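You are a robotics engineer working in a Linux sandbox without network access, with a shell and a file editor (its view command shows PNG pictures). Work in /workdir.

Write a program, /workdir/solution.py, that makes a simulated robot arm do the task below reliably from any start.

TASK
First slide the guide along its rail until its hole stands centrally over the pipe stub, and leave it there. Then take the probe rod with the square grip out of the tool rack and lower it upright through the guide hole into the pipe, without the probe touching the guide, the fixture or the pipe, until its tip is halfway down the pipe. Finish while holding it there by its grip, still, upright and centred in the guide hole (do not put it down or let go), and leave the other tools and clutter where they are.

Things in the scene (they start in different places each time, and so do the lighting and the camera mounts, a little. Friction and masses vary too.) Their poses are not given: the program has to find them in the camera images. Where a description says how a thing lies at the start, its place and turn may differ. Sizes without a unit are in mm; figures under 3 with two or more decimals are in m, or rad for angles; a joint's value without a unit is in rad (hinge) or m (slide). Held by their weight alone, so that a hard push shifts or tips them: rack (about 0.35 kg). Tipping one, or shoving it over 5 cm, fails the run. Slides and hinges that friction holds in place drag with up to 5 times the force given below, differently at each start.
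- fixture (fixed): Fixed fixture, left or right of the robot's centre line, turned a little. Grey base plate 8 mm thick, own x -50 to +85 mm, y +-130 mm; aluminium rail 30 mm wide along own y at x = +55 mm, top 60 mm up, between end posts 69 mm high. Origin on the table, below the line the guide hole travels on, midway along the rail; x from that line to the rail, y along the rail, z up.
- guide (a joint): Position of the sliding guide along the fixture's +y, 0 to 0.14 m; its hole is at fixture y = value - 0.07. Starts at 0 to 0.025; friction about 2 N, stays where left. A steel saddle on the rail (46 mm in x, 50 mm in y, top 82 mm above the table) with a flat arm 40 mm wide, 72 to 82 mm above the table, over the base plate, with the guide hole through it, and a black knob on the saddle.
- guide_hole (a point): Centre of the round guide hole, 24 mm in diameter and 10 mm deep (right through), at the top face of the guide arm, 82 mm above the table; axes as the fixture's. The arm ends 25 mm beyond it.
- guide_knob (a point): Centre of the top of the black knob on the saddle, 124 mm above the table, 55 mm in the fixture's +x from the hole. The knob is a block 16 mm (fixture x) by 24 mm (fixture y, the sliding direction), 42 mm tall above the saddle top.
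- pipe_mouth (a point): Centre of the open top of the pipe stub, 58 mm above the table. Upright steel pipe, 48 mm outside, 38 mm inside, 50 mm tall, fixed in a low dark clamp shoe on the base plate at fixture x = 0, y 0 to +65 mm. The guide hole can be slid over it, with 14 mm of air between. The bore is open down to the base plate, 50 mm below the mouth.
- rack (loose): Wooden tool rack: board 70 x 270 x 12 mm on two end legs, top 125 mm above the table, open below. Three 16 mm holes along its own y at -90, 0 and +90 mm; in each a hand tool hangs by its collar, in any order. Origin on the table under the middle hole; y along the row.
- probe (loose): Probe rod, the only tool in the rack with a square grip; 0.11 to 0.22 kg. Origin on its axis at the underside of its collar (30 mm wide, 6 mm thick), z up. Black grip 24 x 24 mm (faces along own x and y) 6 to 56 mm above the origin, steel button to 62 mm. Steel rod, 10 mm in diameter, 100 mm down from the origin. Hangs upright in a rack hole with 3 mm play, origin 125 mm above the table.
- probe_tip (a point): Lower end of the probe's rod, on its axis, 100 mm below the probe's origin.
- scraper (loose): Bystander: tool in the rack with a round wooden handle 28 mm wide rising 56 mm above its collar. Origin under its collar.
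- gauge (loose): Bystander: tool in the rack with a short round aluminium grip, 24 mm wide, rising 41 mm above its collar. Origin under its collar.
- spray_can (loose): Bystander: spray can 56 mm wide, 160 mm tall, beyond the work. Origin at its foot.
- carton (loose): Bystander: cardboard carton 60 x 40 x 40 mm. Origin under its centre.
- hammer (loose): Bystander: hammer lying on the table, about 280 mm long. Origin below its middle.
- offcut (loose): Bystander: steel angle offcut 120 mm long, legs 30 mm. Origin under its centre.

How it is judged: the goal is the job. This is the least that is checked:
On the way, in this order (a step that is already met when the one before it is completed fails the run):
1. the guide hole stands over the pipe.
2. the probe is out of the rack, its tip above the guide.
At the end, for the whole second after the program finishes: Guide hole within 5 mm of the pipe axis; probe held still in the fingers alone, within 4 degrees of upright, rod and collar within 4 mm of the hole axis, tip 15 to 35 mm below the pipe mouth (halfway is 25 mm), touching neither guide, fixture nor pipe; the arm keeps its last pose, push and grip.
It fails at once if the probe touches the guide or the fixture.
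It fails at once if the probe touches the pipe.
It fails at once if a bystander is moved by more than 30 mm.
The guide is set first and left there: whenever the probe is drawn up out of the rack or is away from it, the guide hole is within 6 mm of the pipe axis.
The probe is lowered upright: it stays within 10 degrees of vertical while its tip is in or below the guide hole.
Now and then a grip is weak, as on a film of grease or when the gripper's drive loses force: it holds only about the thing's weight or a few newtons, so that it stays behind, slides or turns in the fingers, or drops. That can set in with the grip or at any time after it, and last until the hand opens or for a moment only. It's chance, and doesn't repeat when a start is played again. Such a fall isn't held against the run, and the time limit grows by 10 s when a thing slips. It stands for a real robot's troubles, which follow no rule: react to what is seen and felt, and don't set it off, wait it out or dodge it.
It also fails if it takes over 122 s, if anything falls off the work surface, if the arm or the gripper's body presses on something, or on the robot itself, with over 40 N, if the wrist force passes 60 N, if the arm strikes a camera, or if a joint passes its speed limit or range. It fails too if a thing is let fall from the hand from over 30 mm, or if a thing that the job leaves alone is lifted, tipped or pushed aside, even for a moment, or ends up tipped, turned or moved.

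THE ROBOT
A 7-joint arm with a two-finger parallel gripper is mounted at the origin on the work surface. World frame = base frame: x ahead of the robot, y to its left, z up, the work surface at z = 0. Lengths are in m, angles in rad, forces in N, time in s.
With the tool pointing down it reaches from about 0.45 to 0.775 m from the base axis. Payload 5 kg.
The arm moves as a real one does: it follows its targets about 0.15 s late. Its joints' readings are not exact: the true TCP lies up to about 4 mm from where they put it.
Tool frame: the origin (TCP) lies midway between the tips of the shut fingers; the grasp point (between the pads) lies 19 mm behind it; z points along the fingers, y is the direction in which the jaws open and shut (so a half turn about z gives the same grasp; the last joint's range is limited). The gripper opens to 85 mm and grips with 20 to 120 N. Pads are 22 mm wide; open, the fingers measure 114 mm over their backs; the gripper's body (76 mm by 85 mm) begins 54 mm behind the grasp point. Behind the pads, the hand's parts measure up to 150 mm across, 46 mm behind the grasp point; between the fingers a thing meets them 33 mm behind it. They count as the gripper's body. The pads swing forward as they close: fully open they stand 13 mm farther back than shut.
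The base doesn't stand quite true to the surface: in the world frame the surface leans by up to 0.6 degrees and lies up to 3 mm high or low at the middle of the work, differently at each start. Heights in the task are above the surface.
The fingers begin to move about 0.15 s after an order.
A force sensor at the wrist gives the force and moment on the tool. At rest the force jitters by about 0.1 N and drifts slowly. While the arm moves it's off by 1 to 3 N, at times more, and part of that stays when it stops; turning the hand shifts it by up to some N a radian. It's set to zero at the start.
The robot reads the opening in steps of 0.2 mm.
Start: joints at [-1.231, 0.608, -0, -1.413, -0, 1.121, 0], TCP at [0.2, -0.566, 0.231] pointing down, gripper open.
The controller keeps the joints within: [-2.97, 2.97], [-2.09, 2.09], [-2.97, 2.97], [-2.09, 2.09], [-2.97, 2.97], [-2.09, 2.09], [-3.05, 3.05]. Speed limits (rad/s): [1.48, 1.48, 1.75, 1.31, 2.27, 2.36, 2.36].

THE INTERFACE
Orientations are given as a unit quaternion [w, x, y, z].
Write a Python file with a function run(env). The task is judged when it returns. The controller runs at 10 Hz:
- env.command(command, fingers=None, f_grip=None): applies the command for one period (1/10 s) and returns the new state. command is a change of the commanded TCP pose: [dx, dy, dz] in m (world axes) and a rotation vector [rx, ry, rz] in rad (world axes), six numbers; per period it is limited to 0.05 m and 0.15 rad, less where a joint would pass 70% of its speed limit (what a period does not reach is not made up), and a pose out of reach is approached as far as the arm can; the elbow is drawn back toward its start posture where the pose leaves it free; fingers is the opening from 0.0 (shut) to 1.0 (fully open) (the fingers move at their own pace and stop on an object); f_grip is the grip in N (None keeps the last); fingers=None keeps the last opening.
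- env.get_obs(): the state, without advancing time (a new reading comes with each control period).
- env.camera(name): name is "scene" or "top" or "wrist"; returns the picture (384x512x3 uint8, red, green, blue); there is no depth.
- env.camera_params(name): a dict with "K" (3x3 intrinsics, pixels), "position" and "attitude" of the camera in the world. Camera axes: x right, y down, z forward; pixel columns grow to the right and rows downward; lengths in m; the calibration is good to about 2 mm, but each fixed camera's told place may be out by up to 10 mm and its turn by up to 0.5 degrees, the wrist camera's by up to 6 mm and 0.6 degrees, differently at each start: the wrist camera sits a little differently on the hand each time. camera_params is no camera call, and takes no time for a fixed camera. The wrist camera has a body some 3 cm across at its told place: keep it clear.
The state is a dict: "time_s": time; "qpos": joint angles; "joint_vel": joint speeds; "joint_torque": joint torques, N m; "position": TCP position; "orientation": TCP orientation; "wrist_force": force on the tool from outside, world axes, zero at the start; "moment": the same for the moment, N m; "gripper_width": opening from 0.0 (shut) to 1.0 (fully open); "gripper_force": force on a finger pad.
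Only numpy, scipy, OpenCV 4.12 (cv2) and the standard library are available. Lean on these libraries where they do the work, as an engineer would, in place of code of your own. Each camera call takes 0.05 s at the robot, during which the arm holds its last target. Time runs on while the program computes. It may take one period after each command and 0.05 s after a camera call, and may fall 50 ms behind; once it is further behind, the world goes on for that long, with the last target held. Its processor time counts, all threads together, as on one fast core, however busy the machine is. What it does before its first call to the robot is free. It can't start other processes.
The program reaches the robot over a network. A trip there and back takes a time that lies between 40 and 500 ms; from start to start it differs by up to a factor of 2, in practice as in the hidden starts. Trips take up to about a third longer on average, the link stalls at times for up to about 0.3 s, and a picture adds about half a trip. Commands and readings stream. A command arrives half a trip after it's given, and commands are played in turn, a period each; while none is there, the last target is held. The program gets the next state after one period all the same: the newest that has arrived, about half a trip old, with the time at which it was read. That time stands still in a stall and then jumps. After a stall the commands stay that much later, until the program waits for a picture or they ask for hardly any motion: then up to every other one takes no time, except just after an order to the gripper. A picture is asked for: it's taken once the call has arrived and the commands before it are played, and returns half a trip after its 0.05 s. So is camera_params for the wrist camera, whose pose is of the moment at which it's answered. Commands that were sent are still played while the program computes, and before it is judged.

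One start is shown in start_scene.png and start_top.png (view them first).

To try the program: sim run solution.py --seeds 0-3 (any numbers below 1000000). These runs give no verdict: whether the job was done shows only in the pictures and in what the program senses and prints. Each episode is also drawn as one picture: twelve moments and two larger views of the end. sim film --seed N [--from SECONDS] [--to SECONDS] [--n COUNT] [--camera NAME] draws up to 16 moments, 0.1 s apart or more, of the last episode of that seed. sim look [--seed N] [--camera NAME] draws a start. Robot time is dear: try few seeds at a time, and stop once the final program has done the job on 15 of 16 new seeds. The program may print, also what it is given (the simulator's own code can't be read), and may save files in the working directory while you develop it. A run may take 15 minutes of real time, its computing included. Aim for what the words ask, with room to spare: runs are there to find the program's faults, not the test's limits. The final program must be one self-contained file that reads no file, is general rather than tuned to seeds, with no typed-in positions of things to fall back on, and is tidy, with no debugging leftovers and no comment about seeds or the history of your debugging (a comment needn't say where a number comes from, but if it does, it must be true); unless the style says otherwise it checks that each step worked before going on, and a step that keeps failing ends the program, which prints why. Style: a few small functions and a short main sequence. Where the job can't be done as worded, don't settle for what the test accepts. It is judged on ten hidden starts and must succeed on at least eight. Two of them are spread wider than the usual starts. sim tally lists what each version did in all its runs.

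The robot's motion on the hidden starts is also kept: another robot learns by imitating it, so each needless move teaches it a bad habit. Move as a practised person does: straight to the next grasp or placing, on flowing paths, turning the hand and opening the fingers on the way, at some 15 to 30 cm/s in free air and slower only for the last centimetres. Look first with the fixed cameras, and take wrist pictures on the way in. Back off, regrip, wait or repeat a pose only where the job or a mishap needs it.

View /workdir/start_scene.png

View /workdir/start_top.png

```bash
cd /workdir; ls -la; sim --help; sim run --help; sim look --help; sim film --help; nproc; python3 -V
```

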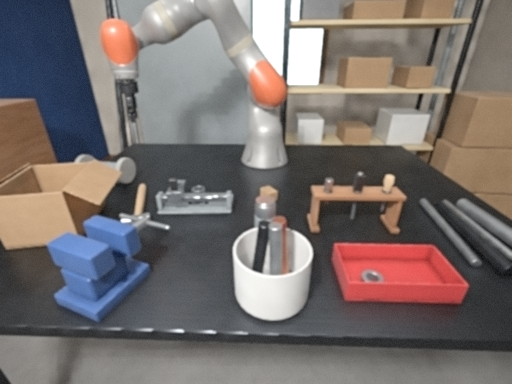

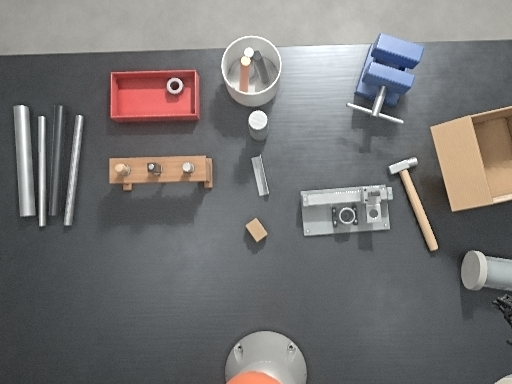

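```text
total 532
drwxr-xr-x  3 agent agent   4096 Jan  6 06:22 .
drwxr-xr-x 23 root  root    4096 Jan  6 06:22 ..
drwxr-xr-x  2 agent agent   4096 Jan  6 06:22 pics
-rw-r--r--  1 agent agent 268778 Jan  1  1970 start_scene.png
-rw-r--r--  1 agent agent 259808 Jan  1  1970 start_top.png
usage: sim [-h] {run,look,film,tally} ...

positional arguments:
  {run,look,film,tally}

options:
  -h, --help            show this help message and exit
usage: sim run [-h] [--seeds SEEDS] [--film] program

positional arguments:
  program

options:
  -h, --help     show this help message and exit
  --seeds SEEDS
  --film
usage: sim look [-h] [--seed SEED] [--camera CAMERA]

options:
  -h, --help       show this help message and exit
  --seed SEED
  --camera CAMERA
usage: sim film [-h] [--seed SEED] [--from START] [--to STOP] [--n N]
                [--camera CAMERA]

options:
  -h, --help       show this help message and exit
  --seed SEED
  --from START
  --to STOP
  --n N
  --camera CAMERA
4
Python 3.13.15
```

```bash
cd /workdir; for s in 1 2 3 4 5 6; do sim look --seed $s --camera top; done; sim look --seed 1 --camera wrist; sim look --seed 1 --camera scene; sim look --seed 2; ls pics; sim tally
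```

```text
picture: /workdir/pics/look_1.png
picture: /workdir/pics/look_2.png
picture: /workdir/pics/look_3.png
picture: /workdir/pics/look_4.png
picture: /workdir/pics/look_5.png
picture: /workdir/pics/look_6.png
picture: /workdir/pics/look_7.png
picture: /workdir/pics/look_8.png
picture: /workdir/pics/look_9.png
look_1.png
look_2.png
look_3.png
look_4.png
look_5.png
look_6.png
look_7.png
look_8.png
look_9.png
no runs yet
```

```bash
cd /workdir; python3 -c "
import cv2,numpy as np
I=[cv2.imread(f'pics/look_{i}.png') for i in range(1,10)]
print([i.shape for i in I])
cv2.imwrite('m.png',np.vstack([np.hstack(I[k*3:k*3+3]) for k in range(3)])) if len(set(i.shape for i in I))==1 else cv2.imwrite('m.png',np.vstack([np.hstack(I[k*2:k*2+2]) for k in range(4)]))
"
```

View /workdir/m.png

```text
[(384, 512, 3), (384, 512, 3), (384, 512, 3), (384, 512, 3), (384, 512, 3), (384, 512, 3), (384, 512, 3), (384, 512, 3), (384, 512, 3)]
```

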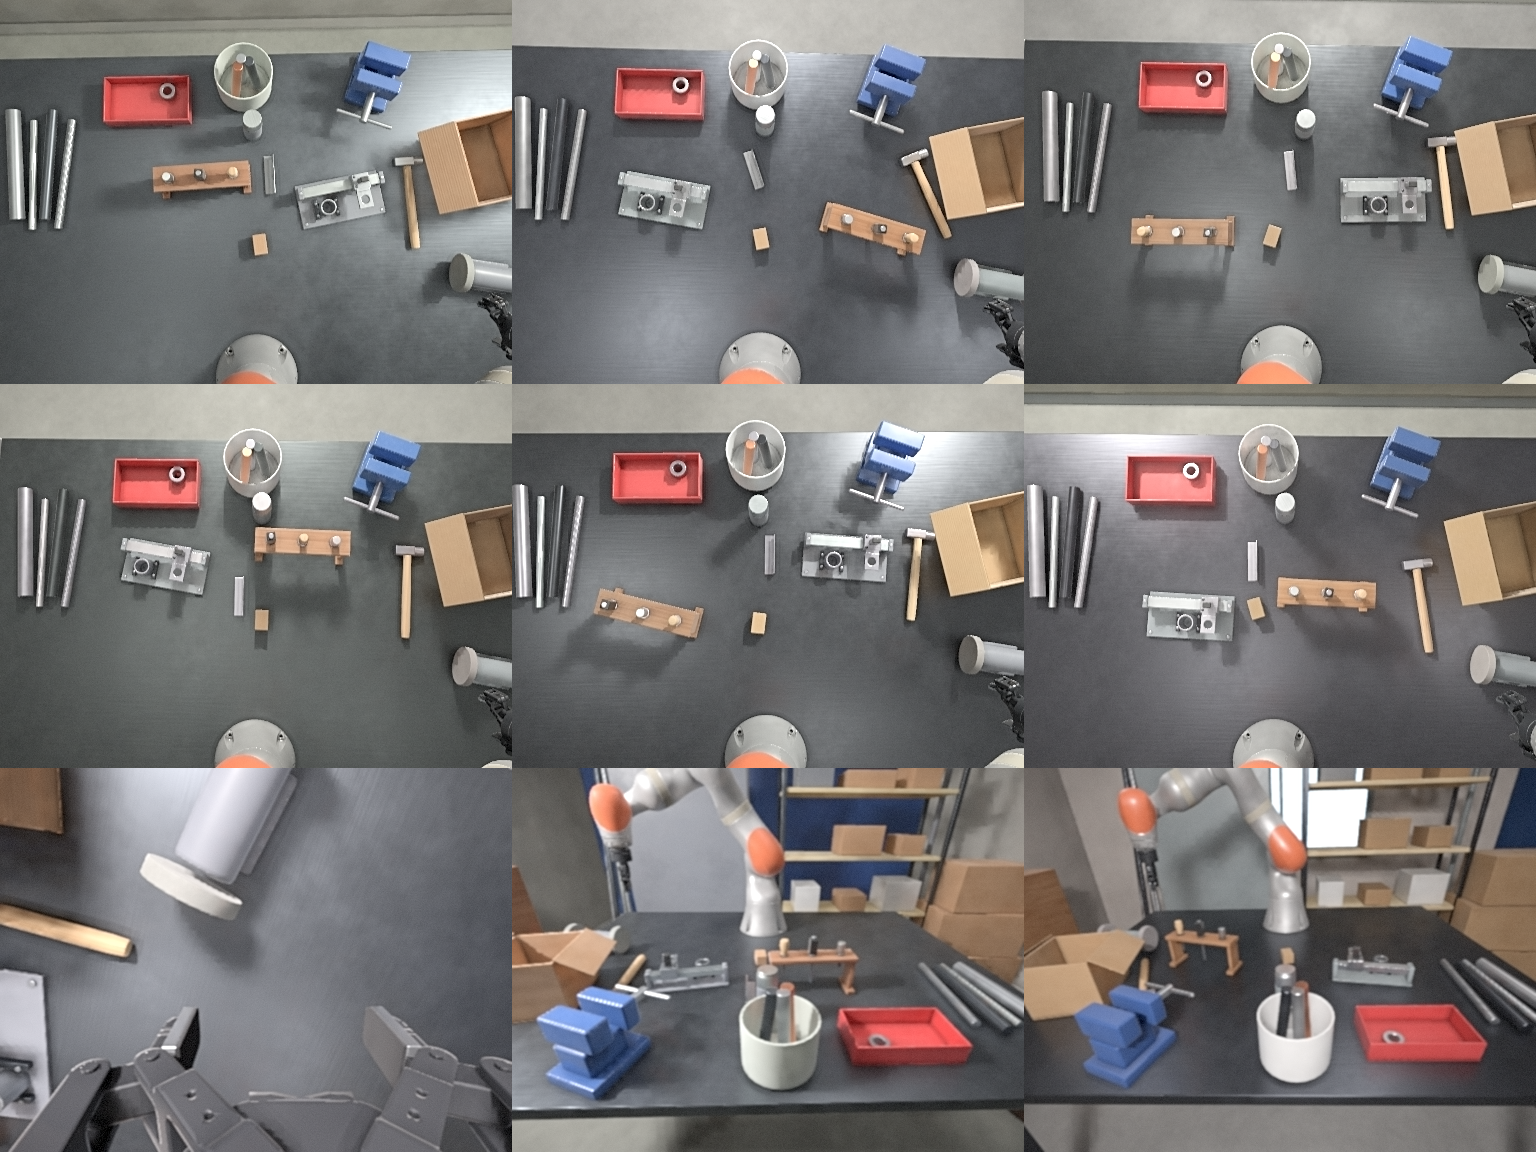

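```bash
cd /workdir; mkdir -p d; cat > e0.py <<'E'
import numpy as np, cv2, pickle, time
def run(env):
    np.set_printoptions(precision=4,suppress=True,linewidth=160)
    o=env.get_obs(); print(o)
    D={'obs':o}
    for n in ('top','scene','wrist'):
        p=env.camera_params(n); im=env.camera(n); D[n]=(p,im); print(n,p,env.get_obs()['time_s'])
    pickle.dump(D,open('d/e0_%d.pkl'%int(D['top'][1].sum()%100000),'wb'))
    for i in range(14):
        o=env.command([0,0,0.02 if i<5 else 0,0,0,0]); print(o['time_s'],o['position'],o['wrist_force'])
E
sim run e0.py --seeds 1; ls d pics
```

```text
seed 1: ran (4.34 s)
  peaks (forces smoothed over 0.04 s; joint_speed as a share of its limit): {'wrist_N': 2.54, 'joint_speed': 0.23}
  printed:
    {'time_s': 0.0, 'qpos': array([-1.231 ,  0.6078,  0.    , -1.4132,  0.    ,  1.1206, -0.    ]), 'joint_vel': array([-0.0024, -0.0002,  0.0032,  0.0022,  0.0013,  0.0015,  0.0014]), 'joint_torque': array([  0.4583, -58.1057,  -0.2231,  24.0263,  -0.6061,  -0.0108,   0.0186]), 'position': array([ 0.2   , -0.5657,  0.2313]), 'orientation': array([-0.    ,  0.8165, -0.5774, -0.    ]), 'wrist_force': array([0., 0., 0.]), 'moment': array([ 0.0037, -0.0085,  0.0025]), 'gripper_force': 0.0, 'gripper_width': 0.9989461358313818}
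    top {'K': array([[406.2243,   0.    , 258.4912],
           [  0.    , 406.2243, 192.7704],
           [  0.    ,   0.    ,   1.    ]]), 'position': array([ 0.4261, -0.0074,  1.2546]), 'attitude': array([ 0.0334, -0.6992,  0.7135, -0.0308])} 0.2917
    scene {'K': array([[269.6494,   0.    , 254.0581],
           [  0.    , 269.6494, 188.3856],
           [  0.    ,   0.    ,   1.    ]]), 'position': array([ 1.3526, -0.0259,  0.484 ]), 'attitude': array([-0.3827,  0.6053,  0.5936, -0.3673])} 0.6917
    wrist {'K': array([[274.8679,   0.    , 255.9305],
           [  0.    , 274.8679, 188.5473],
           [  0.    ,   0.    ,   1.    ]]), 'position': array([ 0.2397, -0.6269,  0.3742]), 'attitude': array([-0.0237, -0.1678,  0.9756,  0.1394])} 1.3833
    1.475 [ 0.2    -0.5657  0.2313] [0.1064 0.0769 0.0913]
    1.5833 [ 0.2    -0.5657  0.2313] [-0.0663 -0.058   0.117 ]
    1.675 [ 0.2    -0.5656  0.2314] [-0.1662 -0.0057 -1.0802]
    1.7833 [ 0.1999 -0.5655  0.2391] [-0.363   0.3689 -0.8963]
    1.875 [ 0.2    -0.5657  0.2532] [ 0.2595  0.5203 -0.0398]
    1.9833 [ 0.2    -0.5659  0.2735] [-0.1753  0.1014 -0.0314]
    2.0833 [ 0.2001 -0.5659  0.2932] [ 0.6249  0.7441 -0.2457]
    2.1833 [ 0.2001 -0.566   0.3131] [0.5116 0.6153 0.656 ]
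    2.275 [ 0.2001 -0.5661  0.3257] [0.5203 0.3071 2.5534]
    2.3833 [ 0.2    -0.5658  0.3301] [0.1862 0.3175 0.3868]
    2.475 [ 0.2    -0.5657  0.331 ] [ 0.1359  0.1457 -0.0842]
    2.575 [ 0.2    -0.5657  0.3312] [ 0.0185  0.3205 -0.1174]
    2.675 [ 0.2    -0.5657  0.3313] [ 0.0851  0.2514 -0.2505]
    2.7833 [ 0.2    -0.5657  0.3313] [ 0.0424  0.3841 -0.1024]
seed 1 drawn, picture: /workdir/pics/film_1_1.png
1 run
d:
e0_88101.pkl

pics:
film_1_1.png
look_1.png
look_2.png
look_3.png
look_4.png
look_5.png
look_6.png
look_7.png
look_8.png
look_9.png
```

```bash
cd /workdir; cat > t.py <<'E'
import pickle,numpy as np,cv2
from scipy.spatial.transform import Rotation as R
np.set_printoptions(precision=4,suppress=True)
D=pickle.load(open('d/e0_88101.pkl','rb'))
q=lambda a:R.from_quat(a,scalar_first=True).as_matrix()
Rt=q(D['obs']['orientation']);p=D['wrist'][0]
print(Rt);print(Rt.T@(p['position']-D['obs']['position']));print(Rt.T@q(p['attitude']))
print(q(D['top'][0]['attitude']))
im=D['top'][1][:,:,::-1]
cv2.imwrite('m.png',np.vstack([cv2.resize(im[140:240,130:410],None,fx=5,fy=5,interpolation=cv2.INTER_CUBIC),cv2.resize(D['scene'][1][150:250,100:380,::-1],None,fx=5,fy=5,interpolation=cv2.INTER_CUBIC)]))
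E
python3 t.py
```

View /workdir/m.png

View /workdir/pics/film_1_1.png

```text
[[ 0.3333 -0.9428 -0.    ]
 [-0.9428 -0.3333  0.    ]
 [-0.     -0.     -1.    ]]
[ 0.0709 -0.017  -0.1429]
[[ 0.0007 -0.96   -0.2799]
 [ 1.      0.0008 -0.0002]
 [ 0.0005 -0.2799  0.96  ]]
[[-0.02   -0.9957  0.0908]
 [-0.9998  0.0203  0.0028]
 [-0.0046 -0.0907 -0.9959]]
```

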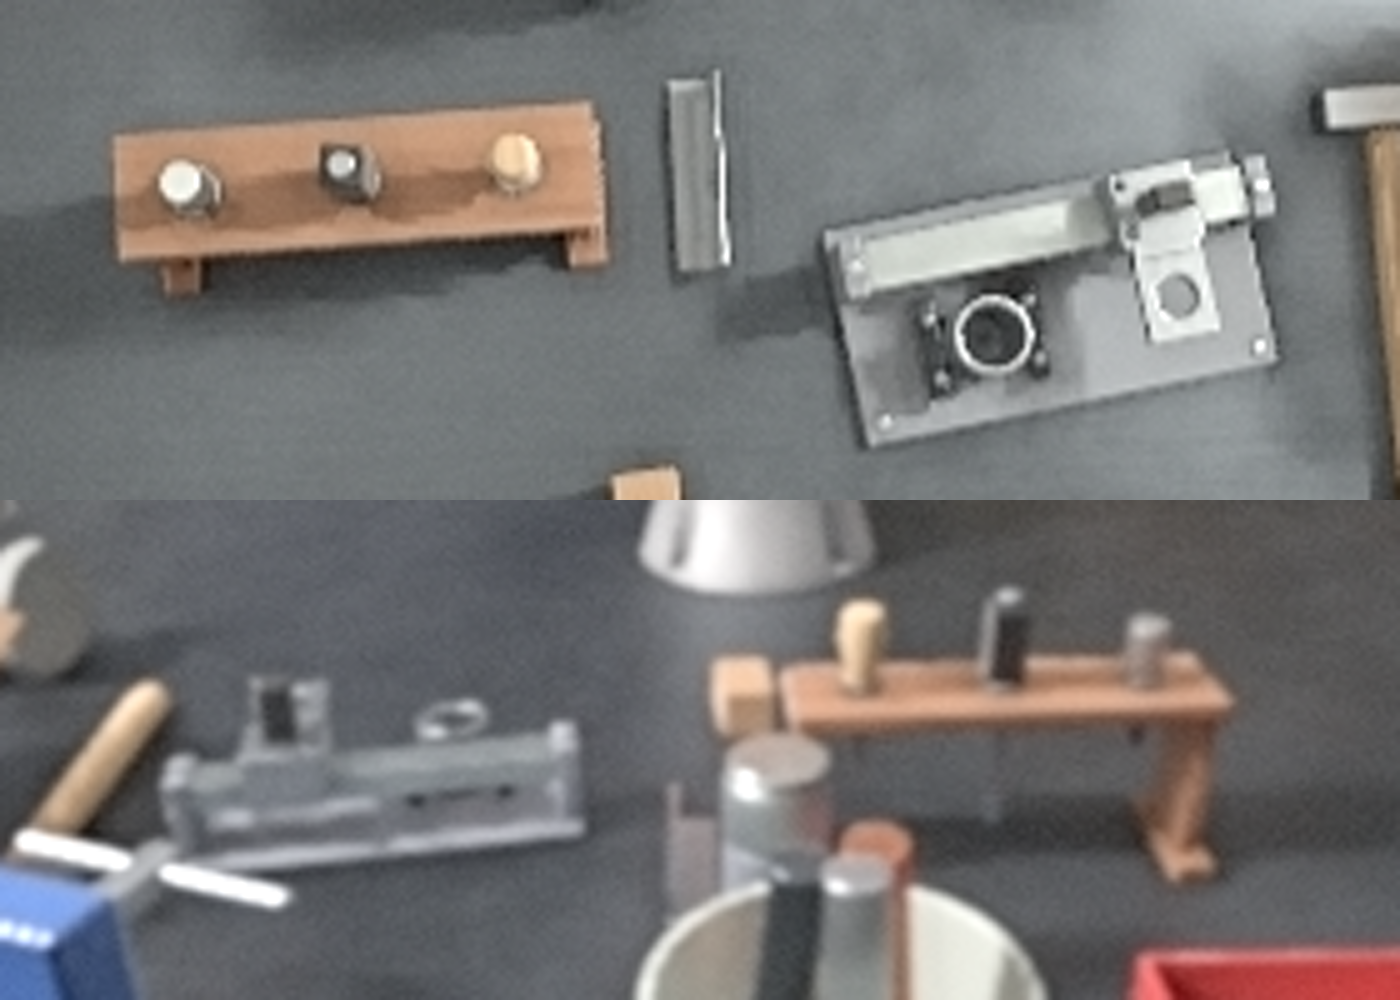

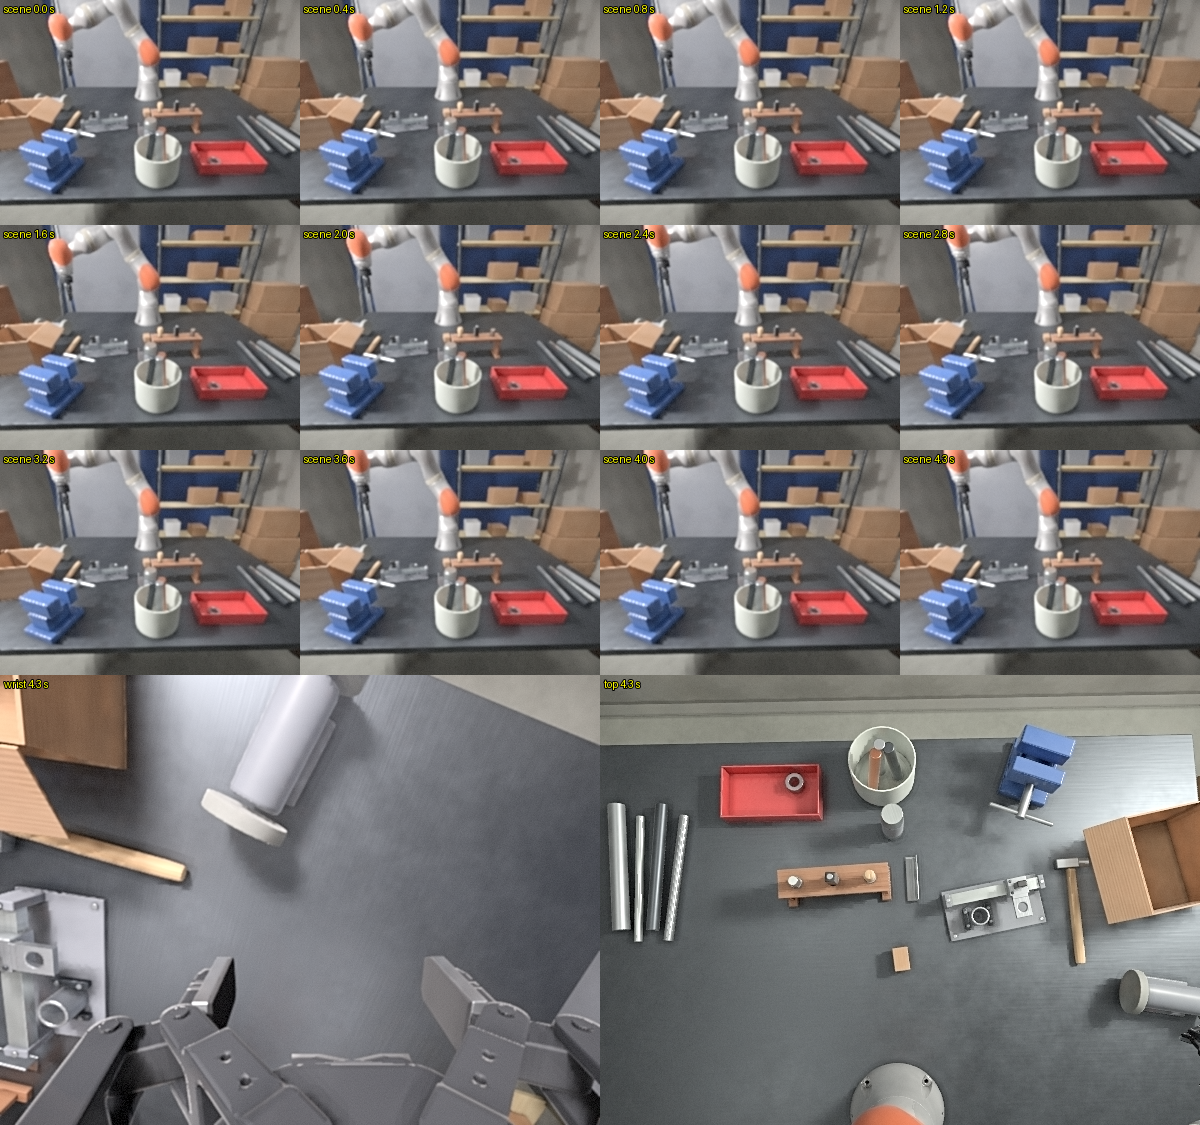

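```bash
cd /workdir; mkdir -p top; for s in $(seq 100 139); do f=$(sim look --seed $s --camera top | awk '{print $2}'); mv $f top/$s.png; done; for i in 1 2 3 4 5 6; do cp pics/look_$i.png top/$i.png; done
python3 -c "
import cv2,numpy as np
I=[cv2.imread(f'top/{i}.png')[70:310,50:460] for i in range(100,124)]
cv2.imwrite('m.png',np.vstack([np.hstack(I[k*4:k*4+4]) for k in range(6)]))"
```

View /workdir/m.png

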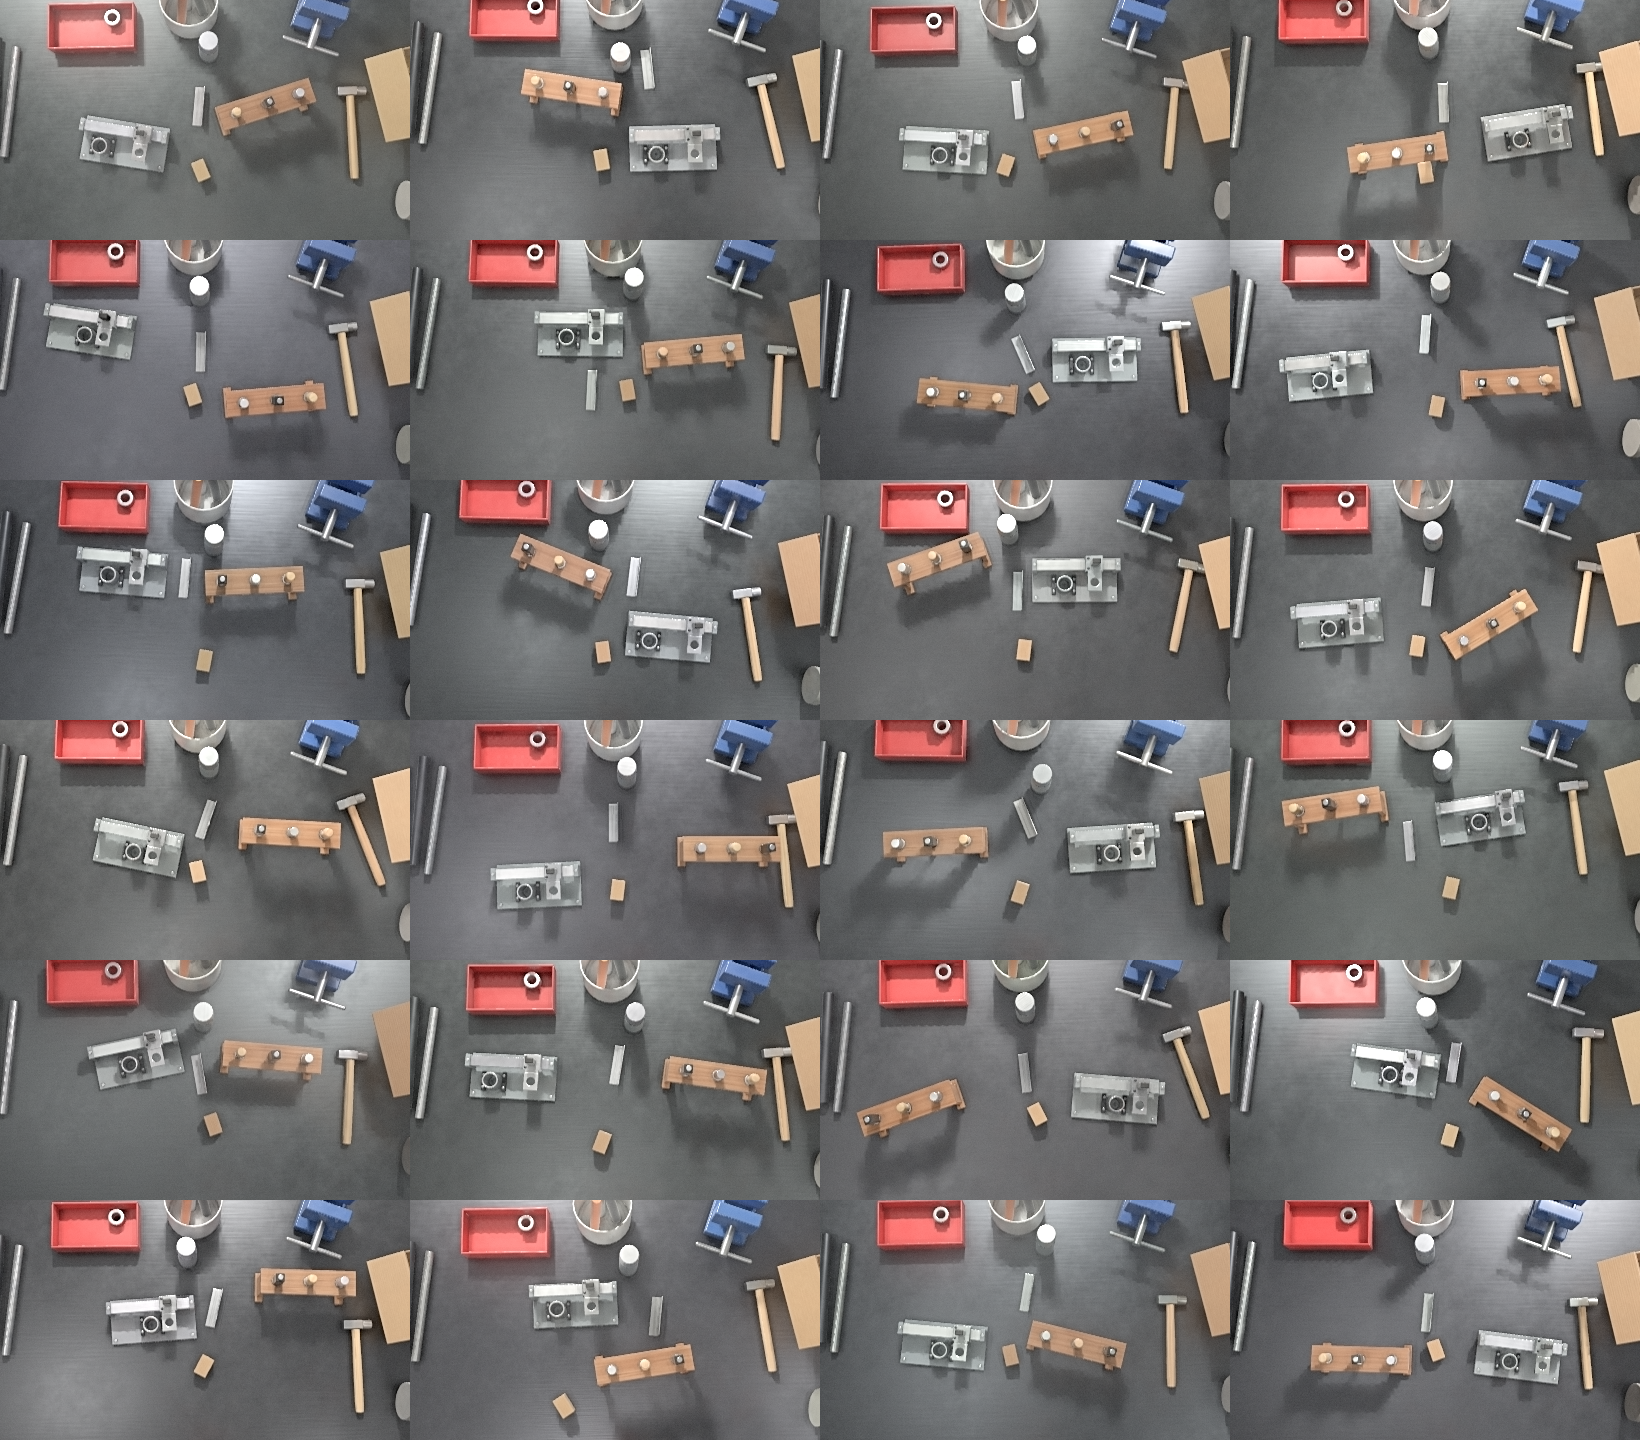

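```bash
cd /workdir; cat > vis.py <<'E'
import cv2, numpy as np
from scipy.ndimage import map_coordinates
from scipy.optimize import least_squares
from scipy.spatial.transform import Rotation as Rot
cv2.setNumThreads(1)
MM=1e-3
def quat(q): return Rot.from_quat(np.roll(q,-1)).as_matrix()
def rotz(a): return Rot.from_rotvec([0,0,a]).as_matrix()
class View:
    def __init__(s,image,K,position,R):
        s.image,s.K,s.position,s.R=image.astype(np.float32),K,position,R
        sm=cv2.GaussianBlur(s.image,(0,0),0.7)
        s.grad=np.dstack([cv2.Sobel(sm,-1,1,0),cv2.Sobel(sm,-1,0,1)])/8
    def project(s,P):
        c=(P-s.position)@s.R@s.K.T
        return c[...,:2]/c[...,2:]
def sample(img,uv):
    m=uv.reshape(-1,uv.shape[-2],2).astype(np.float32)
    return cv2.remap(img,m,None,cv2.INTER_LINEAR).reshape(uv.shape[:-1]+img.shape[2:])
def line(a,b,step=4):
    a,b=np.array(a,float),np.array(b,float);n=max(2,int(np.linalg.norm(b-a)/step))
    p=a+(b-a)*((np.arange(n)+.5)/n)[:,None]
    return np.stack([p,p+(b-a)/np.linalg.norm(b-a)],1)*MM
def rect(x0,x1,y0,y1,z,step=4):
    c=[(x0,y0,z),(x1,y0,z),(x1,y1,z),(x0,y1,z)]
    return np.vstack([line(c[i-1],c[i],step) for i in range(4)])
def circle(r,z,n=40):
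    a=np.arange(n)[:,None]*2*np.pi/n+[0,.01]
    return np.stack([r*np.cos(a),r*np.sin(a),z+0*a],-1)*MM
def normals(view,E):
    uv=view.project(E);t=uv[...,1,:]-uv[...,0,:];t/=np.linalg.norm(t,axis=-1,keepdims=True)
    return uv[...,0,:],t[...,::-1]*[1,-1]
def strength(view,uv,n):
    g=sample(view.grad,uv)
    return np.linalg.norm(g[...,:3]*n[...,:1]+g[...,3:]*n[...,1:],axis=-1)/3**.5
def score(view,E):
    uv,n=normals(view,E);s=strength(view,uv,n)
    return (s/(s+12)).mean(-1)
PLATE=np.vstack([rect(-50,85,-130,130,8,6),line((40,-110,60),(40,110,60),6),line((70,-110,60),(70,110,60),6)])
PIPE=np.vstack([circle(19,58),circle(24,58)])
GUIDE=np.vstack([circle(12,82),line((-25,-20,82),(-25,20,82)),line((-25,-20,82),(32,-20,82)),line((-25,20,82),(32,20,82)),rect(47,63,-12,12,124)])
def place(E,x,y,z,yaw): return E@rotz(yaw).T+[x,y,z]
def fixture_edges(p):
    x,y,z,yaw,pipe,guide=p
    return place(np.vstack([PLATE,PIPE+[0,pipe,0],GUIDE+[0,guide,0]]),x,y,z,yaw)
def plan(view,z,cell):
    x,y=np.meshgrid(np.arange(.30,.90,cell),np.arange(-.6,.6,cell),indexing='ij')
    P=np.dstack([x,y,0*x+z]);return sample(view.image,view.project(P)),P
def find_fixture(view):
    cell=.002
    im,P=plan(view,.058,cell)
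    r=np.hypot(*np.mgrid[-15:16,-15:16])*cell
    ring=np.exp(-((r-.0215)/.003)**2).astype(np.float32)
    m=cv2.matchTemplate(cv2.copyMakeBorder(im.min(2),15,15,15,15,cv2.BORDER_REPLICATE),ring,cv2.TM_CCOEFF_NORMED)
    peaks=np.argwhere((m==cv2.dilate(m,np.ones((15,15))))&(m>.3))
    peaks=sorted(peaks,key=lambda k:-m[tuple(k)])[:4]
    best=(0,)
    for k in peaks:
        c=P[tuple(k)]*[1,1,0];ys=np.arange(-.006,.072,.002)
        for yaw in np.radians(np.arange(-36,37,1.5)):
            E=place(PLATE-ys[:,None,None,None]*[0,1,0],*c,yaw)
            s=score(view,E)+.5*m[tuple(k)];i=s.argmax()
            if s[i]>best[0]: best=(s[i],c-rotz(yaw)[:,1]*ys[i],yaw,ys[i],m[tuple(k)])
    s,c,yaw,pipe,mm=best
    ys=np.arange(-.076,-.038,.001)
    g=ys[score(view,place(GUIDE+ys[:,None,None,None]*[0,1,0],*c,yaw)).argmax()]
    return np.array([*c,yaw,pipe,g]),(s,mm)
def find_rack(view):
    cell=.003
    im,P=plan(view,.125,cell)
    r,g,b=np.moveaxis(im+1,2,0)
    hue=(g-b)/np.maximum(r-b,1)
    wood=(np.clip(((r-b)/r-.15)/.12,0,1)*(hue>.15)*(hue<.75)).astype(np.float32)
    u,v=np.mgrid[-55:56,-55:56]*cell;best=(-9,)
    for yaw in np.radians(np.arange(-60,61,2)):
        x,y=abs(u*np.cos(yaw)+v*np.sin(yaw)),abs(v*np.cos(yaw)-u*np.sin(yaw))
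        inner=(x<.035)&(y<.135);outer=(x<.05)&(y<.15)&~inner
        m=cv2.filter2D(wood,-1,(inner/inner.sum()-outer/outer.sum()).astype(np.float32),borderType=cv2.BORDER_CONSTANT)
        k=np.unravel_index(m.argmax(),m.shape)
        if m[k]>best[0]:best=(m[k],P[k],yaw)
    s,c,yaw=best
    ring=np.vstack([circle(10,z,16)[:,0] for z in (35,56)])
    dark=[np.percentile(sample(view.image,view.project(place(ring+[0,y,0],*c,yaw))).max(-1),35) for y in(-.09,0,.09)]
    return np.array([c[0],c[1],0,yaw]),int(np.argmin(dark))-1,(s,np.sort(dark))
def draw(view,E,k=3,im=None,col=(0,255,0)):
    if im is None: im=cv2.resize(view.image[:,:,::-1].astype(np.uint8),None,fx=k,fy=k,interpolation=cv2.INTER_CUBIC)
    for p in view.project(E[:,0]): cv2.circle(im,tuple(int(round(v)) for v in (p+.5)*k-.5),1 if k>2 else 0,col,-1)
    return im
E
cat > t.py <<'E'
from vis import *
import pickle,glob,time
np.set_printoptions(precision=3,suppress=True)
D=pickle.load(open('d/e0_88101.pkl','rb'));p=D['top'][0];out=[]
for f in sorted(glob.glob('top/*.png')):
    v=View(cv2.imread(f)[:,:,::-1],p['K'],p['position'],quat(p['attitude']))
    t=time.process_time();F,s=find_fixture(v);t1=time.process_time();R,slot,s2=find_rack(v)
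    print(f,F,np.array(s),R,slot,round(s2[0],2),s2[1],round(t1-t,2),round(time.process_time()-t1,2))
    im=draw(v,fixture_edges(F),1);draw(v,place(np.vstack([rect(-35,35,-135,135,125),circle(20,181)+[0,.09*slot,0]]),*R),1,im)
    out.append(im[90:290,80:440])
out+=[0*out[0]]*4
cv2.imwrite('m.png',np.vstack([np.hstack(out[k*5:k*5+5]) for k in range(10)]))
E
python3 t.py
```

View /workdir/m.png

```text
top/1.png [ 0.499 -0.255  0.     0.183  0.048 -0.058] [1.012 0.796] [0.579 0.156 0.    0.035] 0 0.66 [ 93.362 183.215 189.083] 1.85 0.55
top/100.png [ 0.465  0.259  0.    -0.183  0.062 -0.061] [1.008 0.742] [ 0.579 -0.165  0.     0.279] 0 0.65 [109.181 185.128 218.16 ] 1.89 0.56
top/101.png [ 0.442 -0.166  0.     0.     0.054 -0.055] [0.999 0.78 ] [ 0.63   0.135  0.    -0.175] 0 0.6 [147.896 221.429 227.131] 1.83 0.54
top/102.png [ 0.446  0.254  0.    -0.079  0.006 -0.067] [1.058 0.842] [ 0.498 -0.153  0.     0.209] -1 0.67 [112.145 178.991 183.724] 1.86 0.55
top/103.png [ 0.487 -0.276  0.     0.157  0.032 -0.066] [0.89  0.621] [0.45  0.111 0.    0.14 ] -1 0.63 [122.234 233.729 248.422] 1.91 0.55
top/104.png [ 0.627  0.362  0.    -0.183  0.004 -0.06 ] [1.014 0.823] [ 0.423 -0.183  0.     0.07 ] 0 0.69 [ 82.971 201.585 203.95 ] 1.49 0.44
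top/105.png [ 0.617  0.114  0.    -0.026  0.038 -0.053] [1.062 0.817] [ 0.558 -0.222  0.     0.07 ] 0 0.62 [101.268 184.379 189.348] 1.16 0.44
top/106.png [ 0.53  -0.206  0.     0.     0.042 -0.051] [1.134 0.894] [ 0.441  0.168  0.    -0.105] 0 0.74 [120.935 147.33  202.186] 1.19 0.44
top/107.png [ 0.491  0.334  0.     0.079  0.012 -0.05 ] [1.032 0.784] [ 0.474 -0.198  0.     0.035] 1 0.66 [169.006 202.884 213.876] 1.16 0.42
top/108.png [ 0.624  0.26   0.    -0.105  0.034 -0.055] [1.064 0.833] [ 0.588 -0.132  0.     0.035] 1 0.74 [ 75.646 185.37  227.874] 1.19 0.42
top/109.png [ 0.416 -0.154  0.    -0.105  0.062 -0.065] [1.081 0.831] [ 0.642  0.156  0.    -0.419] 1 0.62 [100.642 185.919 206.601] 1.15 0.42
top/110.png [ 0.592 -0.146  0.     0.     0.034 -0.051] [1.099 0.885] [0.657 0.252 0.    0.314] -1 0.61 [101.284 168.739 200.312] 1.2 0.42
top/111.png [ 0.468  0.3    0.     0.079  0.02  -0.066] [0.983 0.743] [ 0.465 -0.144  0.     0.524] 0 0.66 [136.797 172.28  209.978] 1.21 0.41
top/112.png [ 0.514  0.218  0.    -0.236  0.002 -0.059] [0.992 0.714] [ 0.558 -0.243  0.    -0.07 ] 1 0.53 [187.565 217.794 219.223] 1.17 0.45
top/113.png [ 0.399  0.242  0.     0.026  0.032 -0.055] [0.975 0.708] [ 0.507 -0.288  0.     0.035] -1 0.6 [172.433 190.859 195.213] 1.17 0.42
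top/114.png [ 0.5   -0.258  0.     0.026  0.01  -0.059] [0.972 0.846] [0.537 0.27  0.    0.035] 0 0.66 [109.335 187.846 188.279] 1.15 0.41
top/115.png [ 0.597 -0.134  0.     0.131  0.01  -0.072] [1.06  0.852] [0.639 0.303 0.    0.105] 0 0.58 [109.142 200.554 203.248] 1.16 0.42
top/116.png [ 0.6    0.21   0.     0.183  0.022 -0.063] [1.012 0.85 ] [ 0.597 -0.183  0.    -0.105] 0 0.7 [120.277 195.975 222.181] 1.18 0.49
top/117.png [ 0.549  0.322  0.    -0.052  0.056 -0.071] [0.899 0.744] [ 0.549 -0.261  0.    -0.14 ] 1 0.55 [159.934 182.463 184.795] 1.19 0.44
top/118.png [ 0.469 -0.266  0.    -0.105  0.006 -0.056] [0.906 0.658] [0.477 0.309 0.    0.314] 1 0.61 [164.655 180.427 184.408] 1.84 0.51
top/119.png [ 0.562  0.13   0.    -0.157  0.012 -0.05 ] [1.07  0.855] [ 0.438 -0.24   0.    -0.593] 0 0.49 [126.284 181.856 195.204] 1.83 0.51
top/120.png [ 0.536  0.166  0.     0.052  0.002 -0.055] [1.114 0.874] [ 0.642 -0.291  0.    -0.035] 1 0.54 [ 97.85  205.543 211.985] 1.84 0.52
top/121.png [ 0.583  0.13   0.     0.026  0.05  -0.055] [1.04  0.765] [ 0.411 -0.072  0.     0.14 ] -1 0.66 [ 96.627 203.364 218.104] 1.82 0.52
top/122.png [ 0.462  0.26   0.    -0.105  0.002 -0.063] [1.025 0.842] [ 0.468 -0.135  0.    -0.244] -1 0.78 [ 91.768 189.795 203.713] 1.84 0.52
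top/123.png [ 0.414 -0.242  0.    -0.131  0.032 -0.058] [1.042 0.777] [ 0.432  0.213  0.    -0.035] 0 0.7 [123.316 191.516 197.977] 1.44 0.4
top/124.png [ 0.463 -0.144  0.     0.105  0.024 -0.065] [1.032 0.822] [ 0.513  0.297  0.    -0.175] 1 0.7 [108.587 168.576 175.534] 1.08 0.39
top/125.png [ 0.448  0.332  0.    -0.105  0.04  -0.051] [1.009 0.823] [ 0.582 -0.168  0.     0.384] -1 0.68 [101.228 164.073 171.83 ] 1.12 0.4
top/126.png [ 0.569  0.133  0.     0.183  0.05  -0.06 ] [1.093 0.841] [ 0.486 -0.186  0.    -0.14 ] 1 0.66 [111.263 174.925 201.762] 1.31 0.44
top/127.png [ 0.524  0.24   0.     0.131  0.058 -0.052] [1.072 0.859] [ 0.435 -0.132  0.     0.209] 0 0.78 [ 98.015 160.179 167.299] 1.35 0.45
top/128.png [ 0.467 -0.142  0.    -0.052  0.054 -0.058] [1.029 0.824] [0.597 0.276 0.    0.279] 0 0.65 [132.272 201.114 201.86 ] 1.41 0.47
top/129.png [ 0.454 -0.26   0.     0.157  0.014 -0.068] [0.96  0.668] [0.528 0.138 0.    0.175] 0 0.68 [139.704 181.825 219.321] 1.18 0.4
top/130.png [ 0.45  -0.286  0.    -0.079  0.026 -0.066] [0.994 0.759] [ 0.441  0.141  0.    -0.209] 0 0.78 [107.234 177.612 185.349] 1.19 0.47
top/131.png [ 0.57   0.207  0.    -0.157  0.052 -0.047] [0.963 0.665] [ 0.477 -0.207  0.     0.035] 1 0.6 [125.478 152.874 174.095] 1.25 0.4
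top/132.png [ 0.45  -0.203  0.     0.157  0.064 -0.058] [1.066 0.791] [0.375 0.258 0.    0.244] -1 0.63 [109.182 175.998 186.596] 1.25 0.42
top/133.png [ 0.495  0.242  0.     0.026  0.048 -0.065] [0.882 0.677] [ 0.498 -0.27   0.     0.384] -1 0.62 [101.234 168.068 177.406] 1.6 0.59
top/134.png [ 0.46  -0.106  0.     0.105  0.038 -0.048] [1.005 0.735] [ 0.558  0.231  0.    -0.279] -1 0.58 [176.099 230.508 230.901] 1.43 0.58
top/135.png [ 0.461  0.293  0.     0.183  0.036 -0.046] [1.049 0.833] [ 0.414 -0.267  0.    -0.07 ] -1 0.66 [179.753 198.071 202.005] 1.1 0.38
top/136.png [ 0.51   0.318  0.    -0.052  0.032 -0.054] [1.024 0.856] [ 0.585 -0.198  0.    -0.384] 1 0.56 [109.338 200.733 219.668] 1.17 0.43
top/137.png [ 0.535  0.224  0.     0.052  0.054 -0.067] [1.087 0.86 ] [ 0.558 -0.312  0.    -0.419] -1 0.59 [108.245 198.516 211.295] 1.13 0.39
top/138.png [ 0.462  0.146  0.     0.183  0.022 -0.048] [0.965 0.689] [ 0.639 -0.195  0.     0.035] -1 0.55 [109.416 203.469 208.13 ] 1.12 0.39
top/139.png [ 0.478  0.324  0.    -0.209  0.002 -0.072] [0.989 0.688] [ 0.666 -0.144  0.    -0.035] 0 0.61 [147.221 199.058 203.228] 1.21 0.38
top/2.png [ 0.51   0.329  0.    -0.183  0.034 -0.063] [0.987 0.739] [ 0.423 -0.294  0.    -0.314] 0 0.62 [ 99.957 200.259 203.864] 1.26 0.69
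top/3.png [ 0.494 -0.312  0.     0.     0.028 -0.056] [0.941 0.707] [ 0.429  0.273  0.    -0.035] -1 0.7 [141.235 181.21  210.67 ] 1.16 0.41
top/4.png [ 0.564  0.287  0.    -0.209  0.058 -0.057] [0.94  0.636] [ 0.627 -0.126  0.    -0.07 ] 1 0.7 [108.684 190.798 213.42 ] 1.5 0.4
top/5.png [ 0.58  -0.234  0.    -0.105  0.042 -0.065] [1.112 0.832] [ 0.429  0.321  0.    -0.279] 1 0.71 [148.345 170.981 187.357] 1.34 0.5
top/6.png [ 0.408  0.282  0.    -0.079  0.002 -0.069] [1.054 0.793] [ 0.483 -0.126  0.    -0.035] 0 0.61 [106.716 196.021 232.403] 1.5 0.44
```

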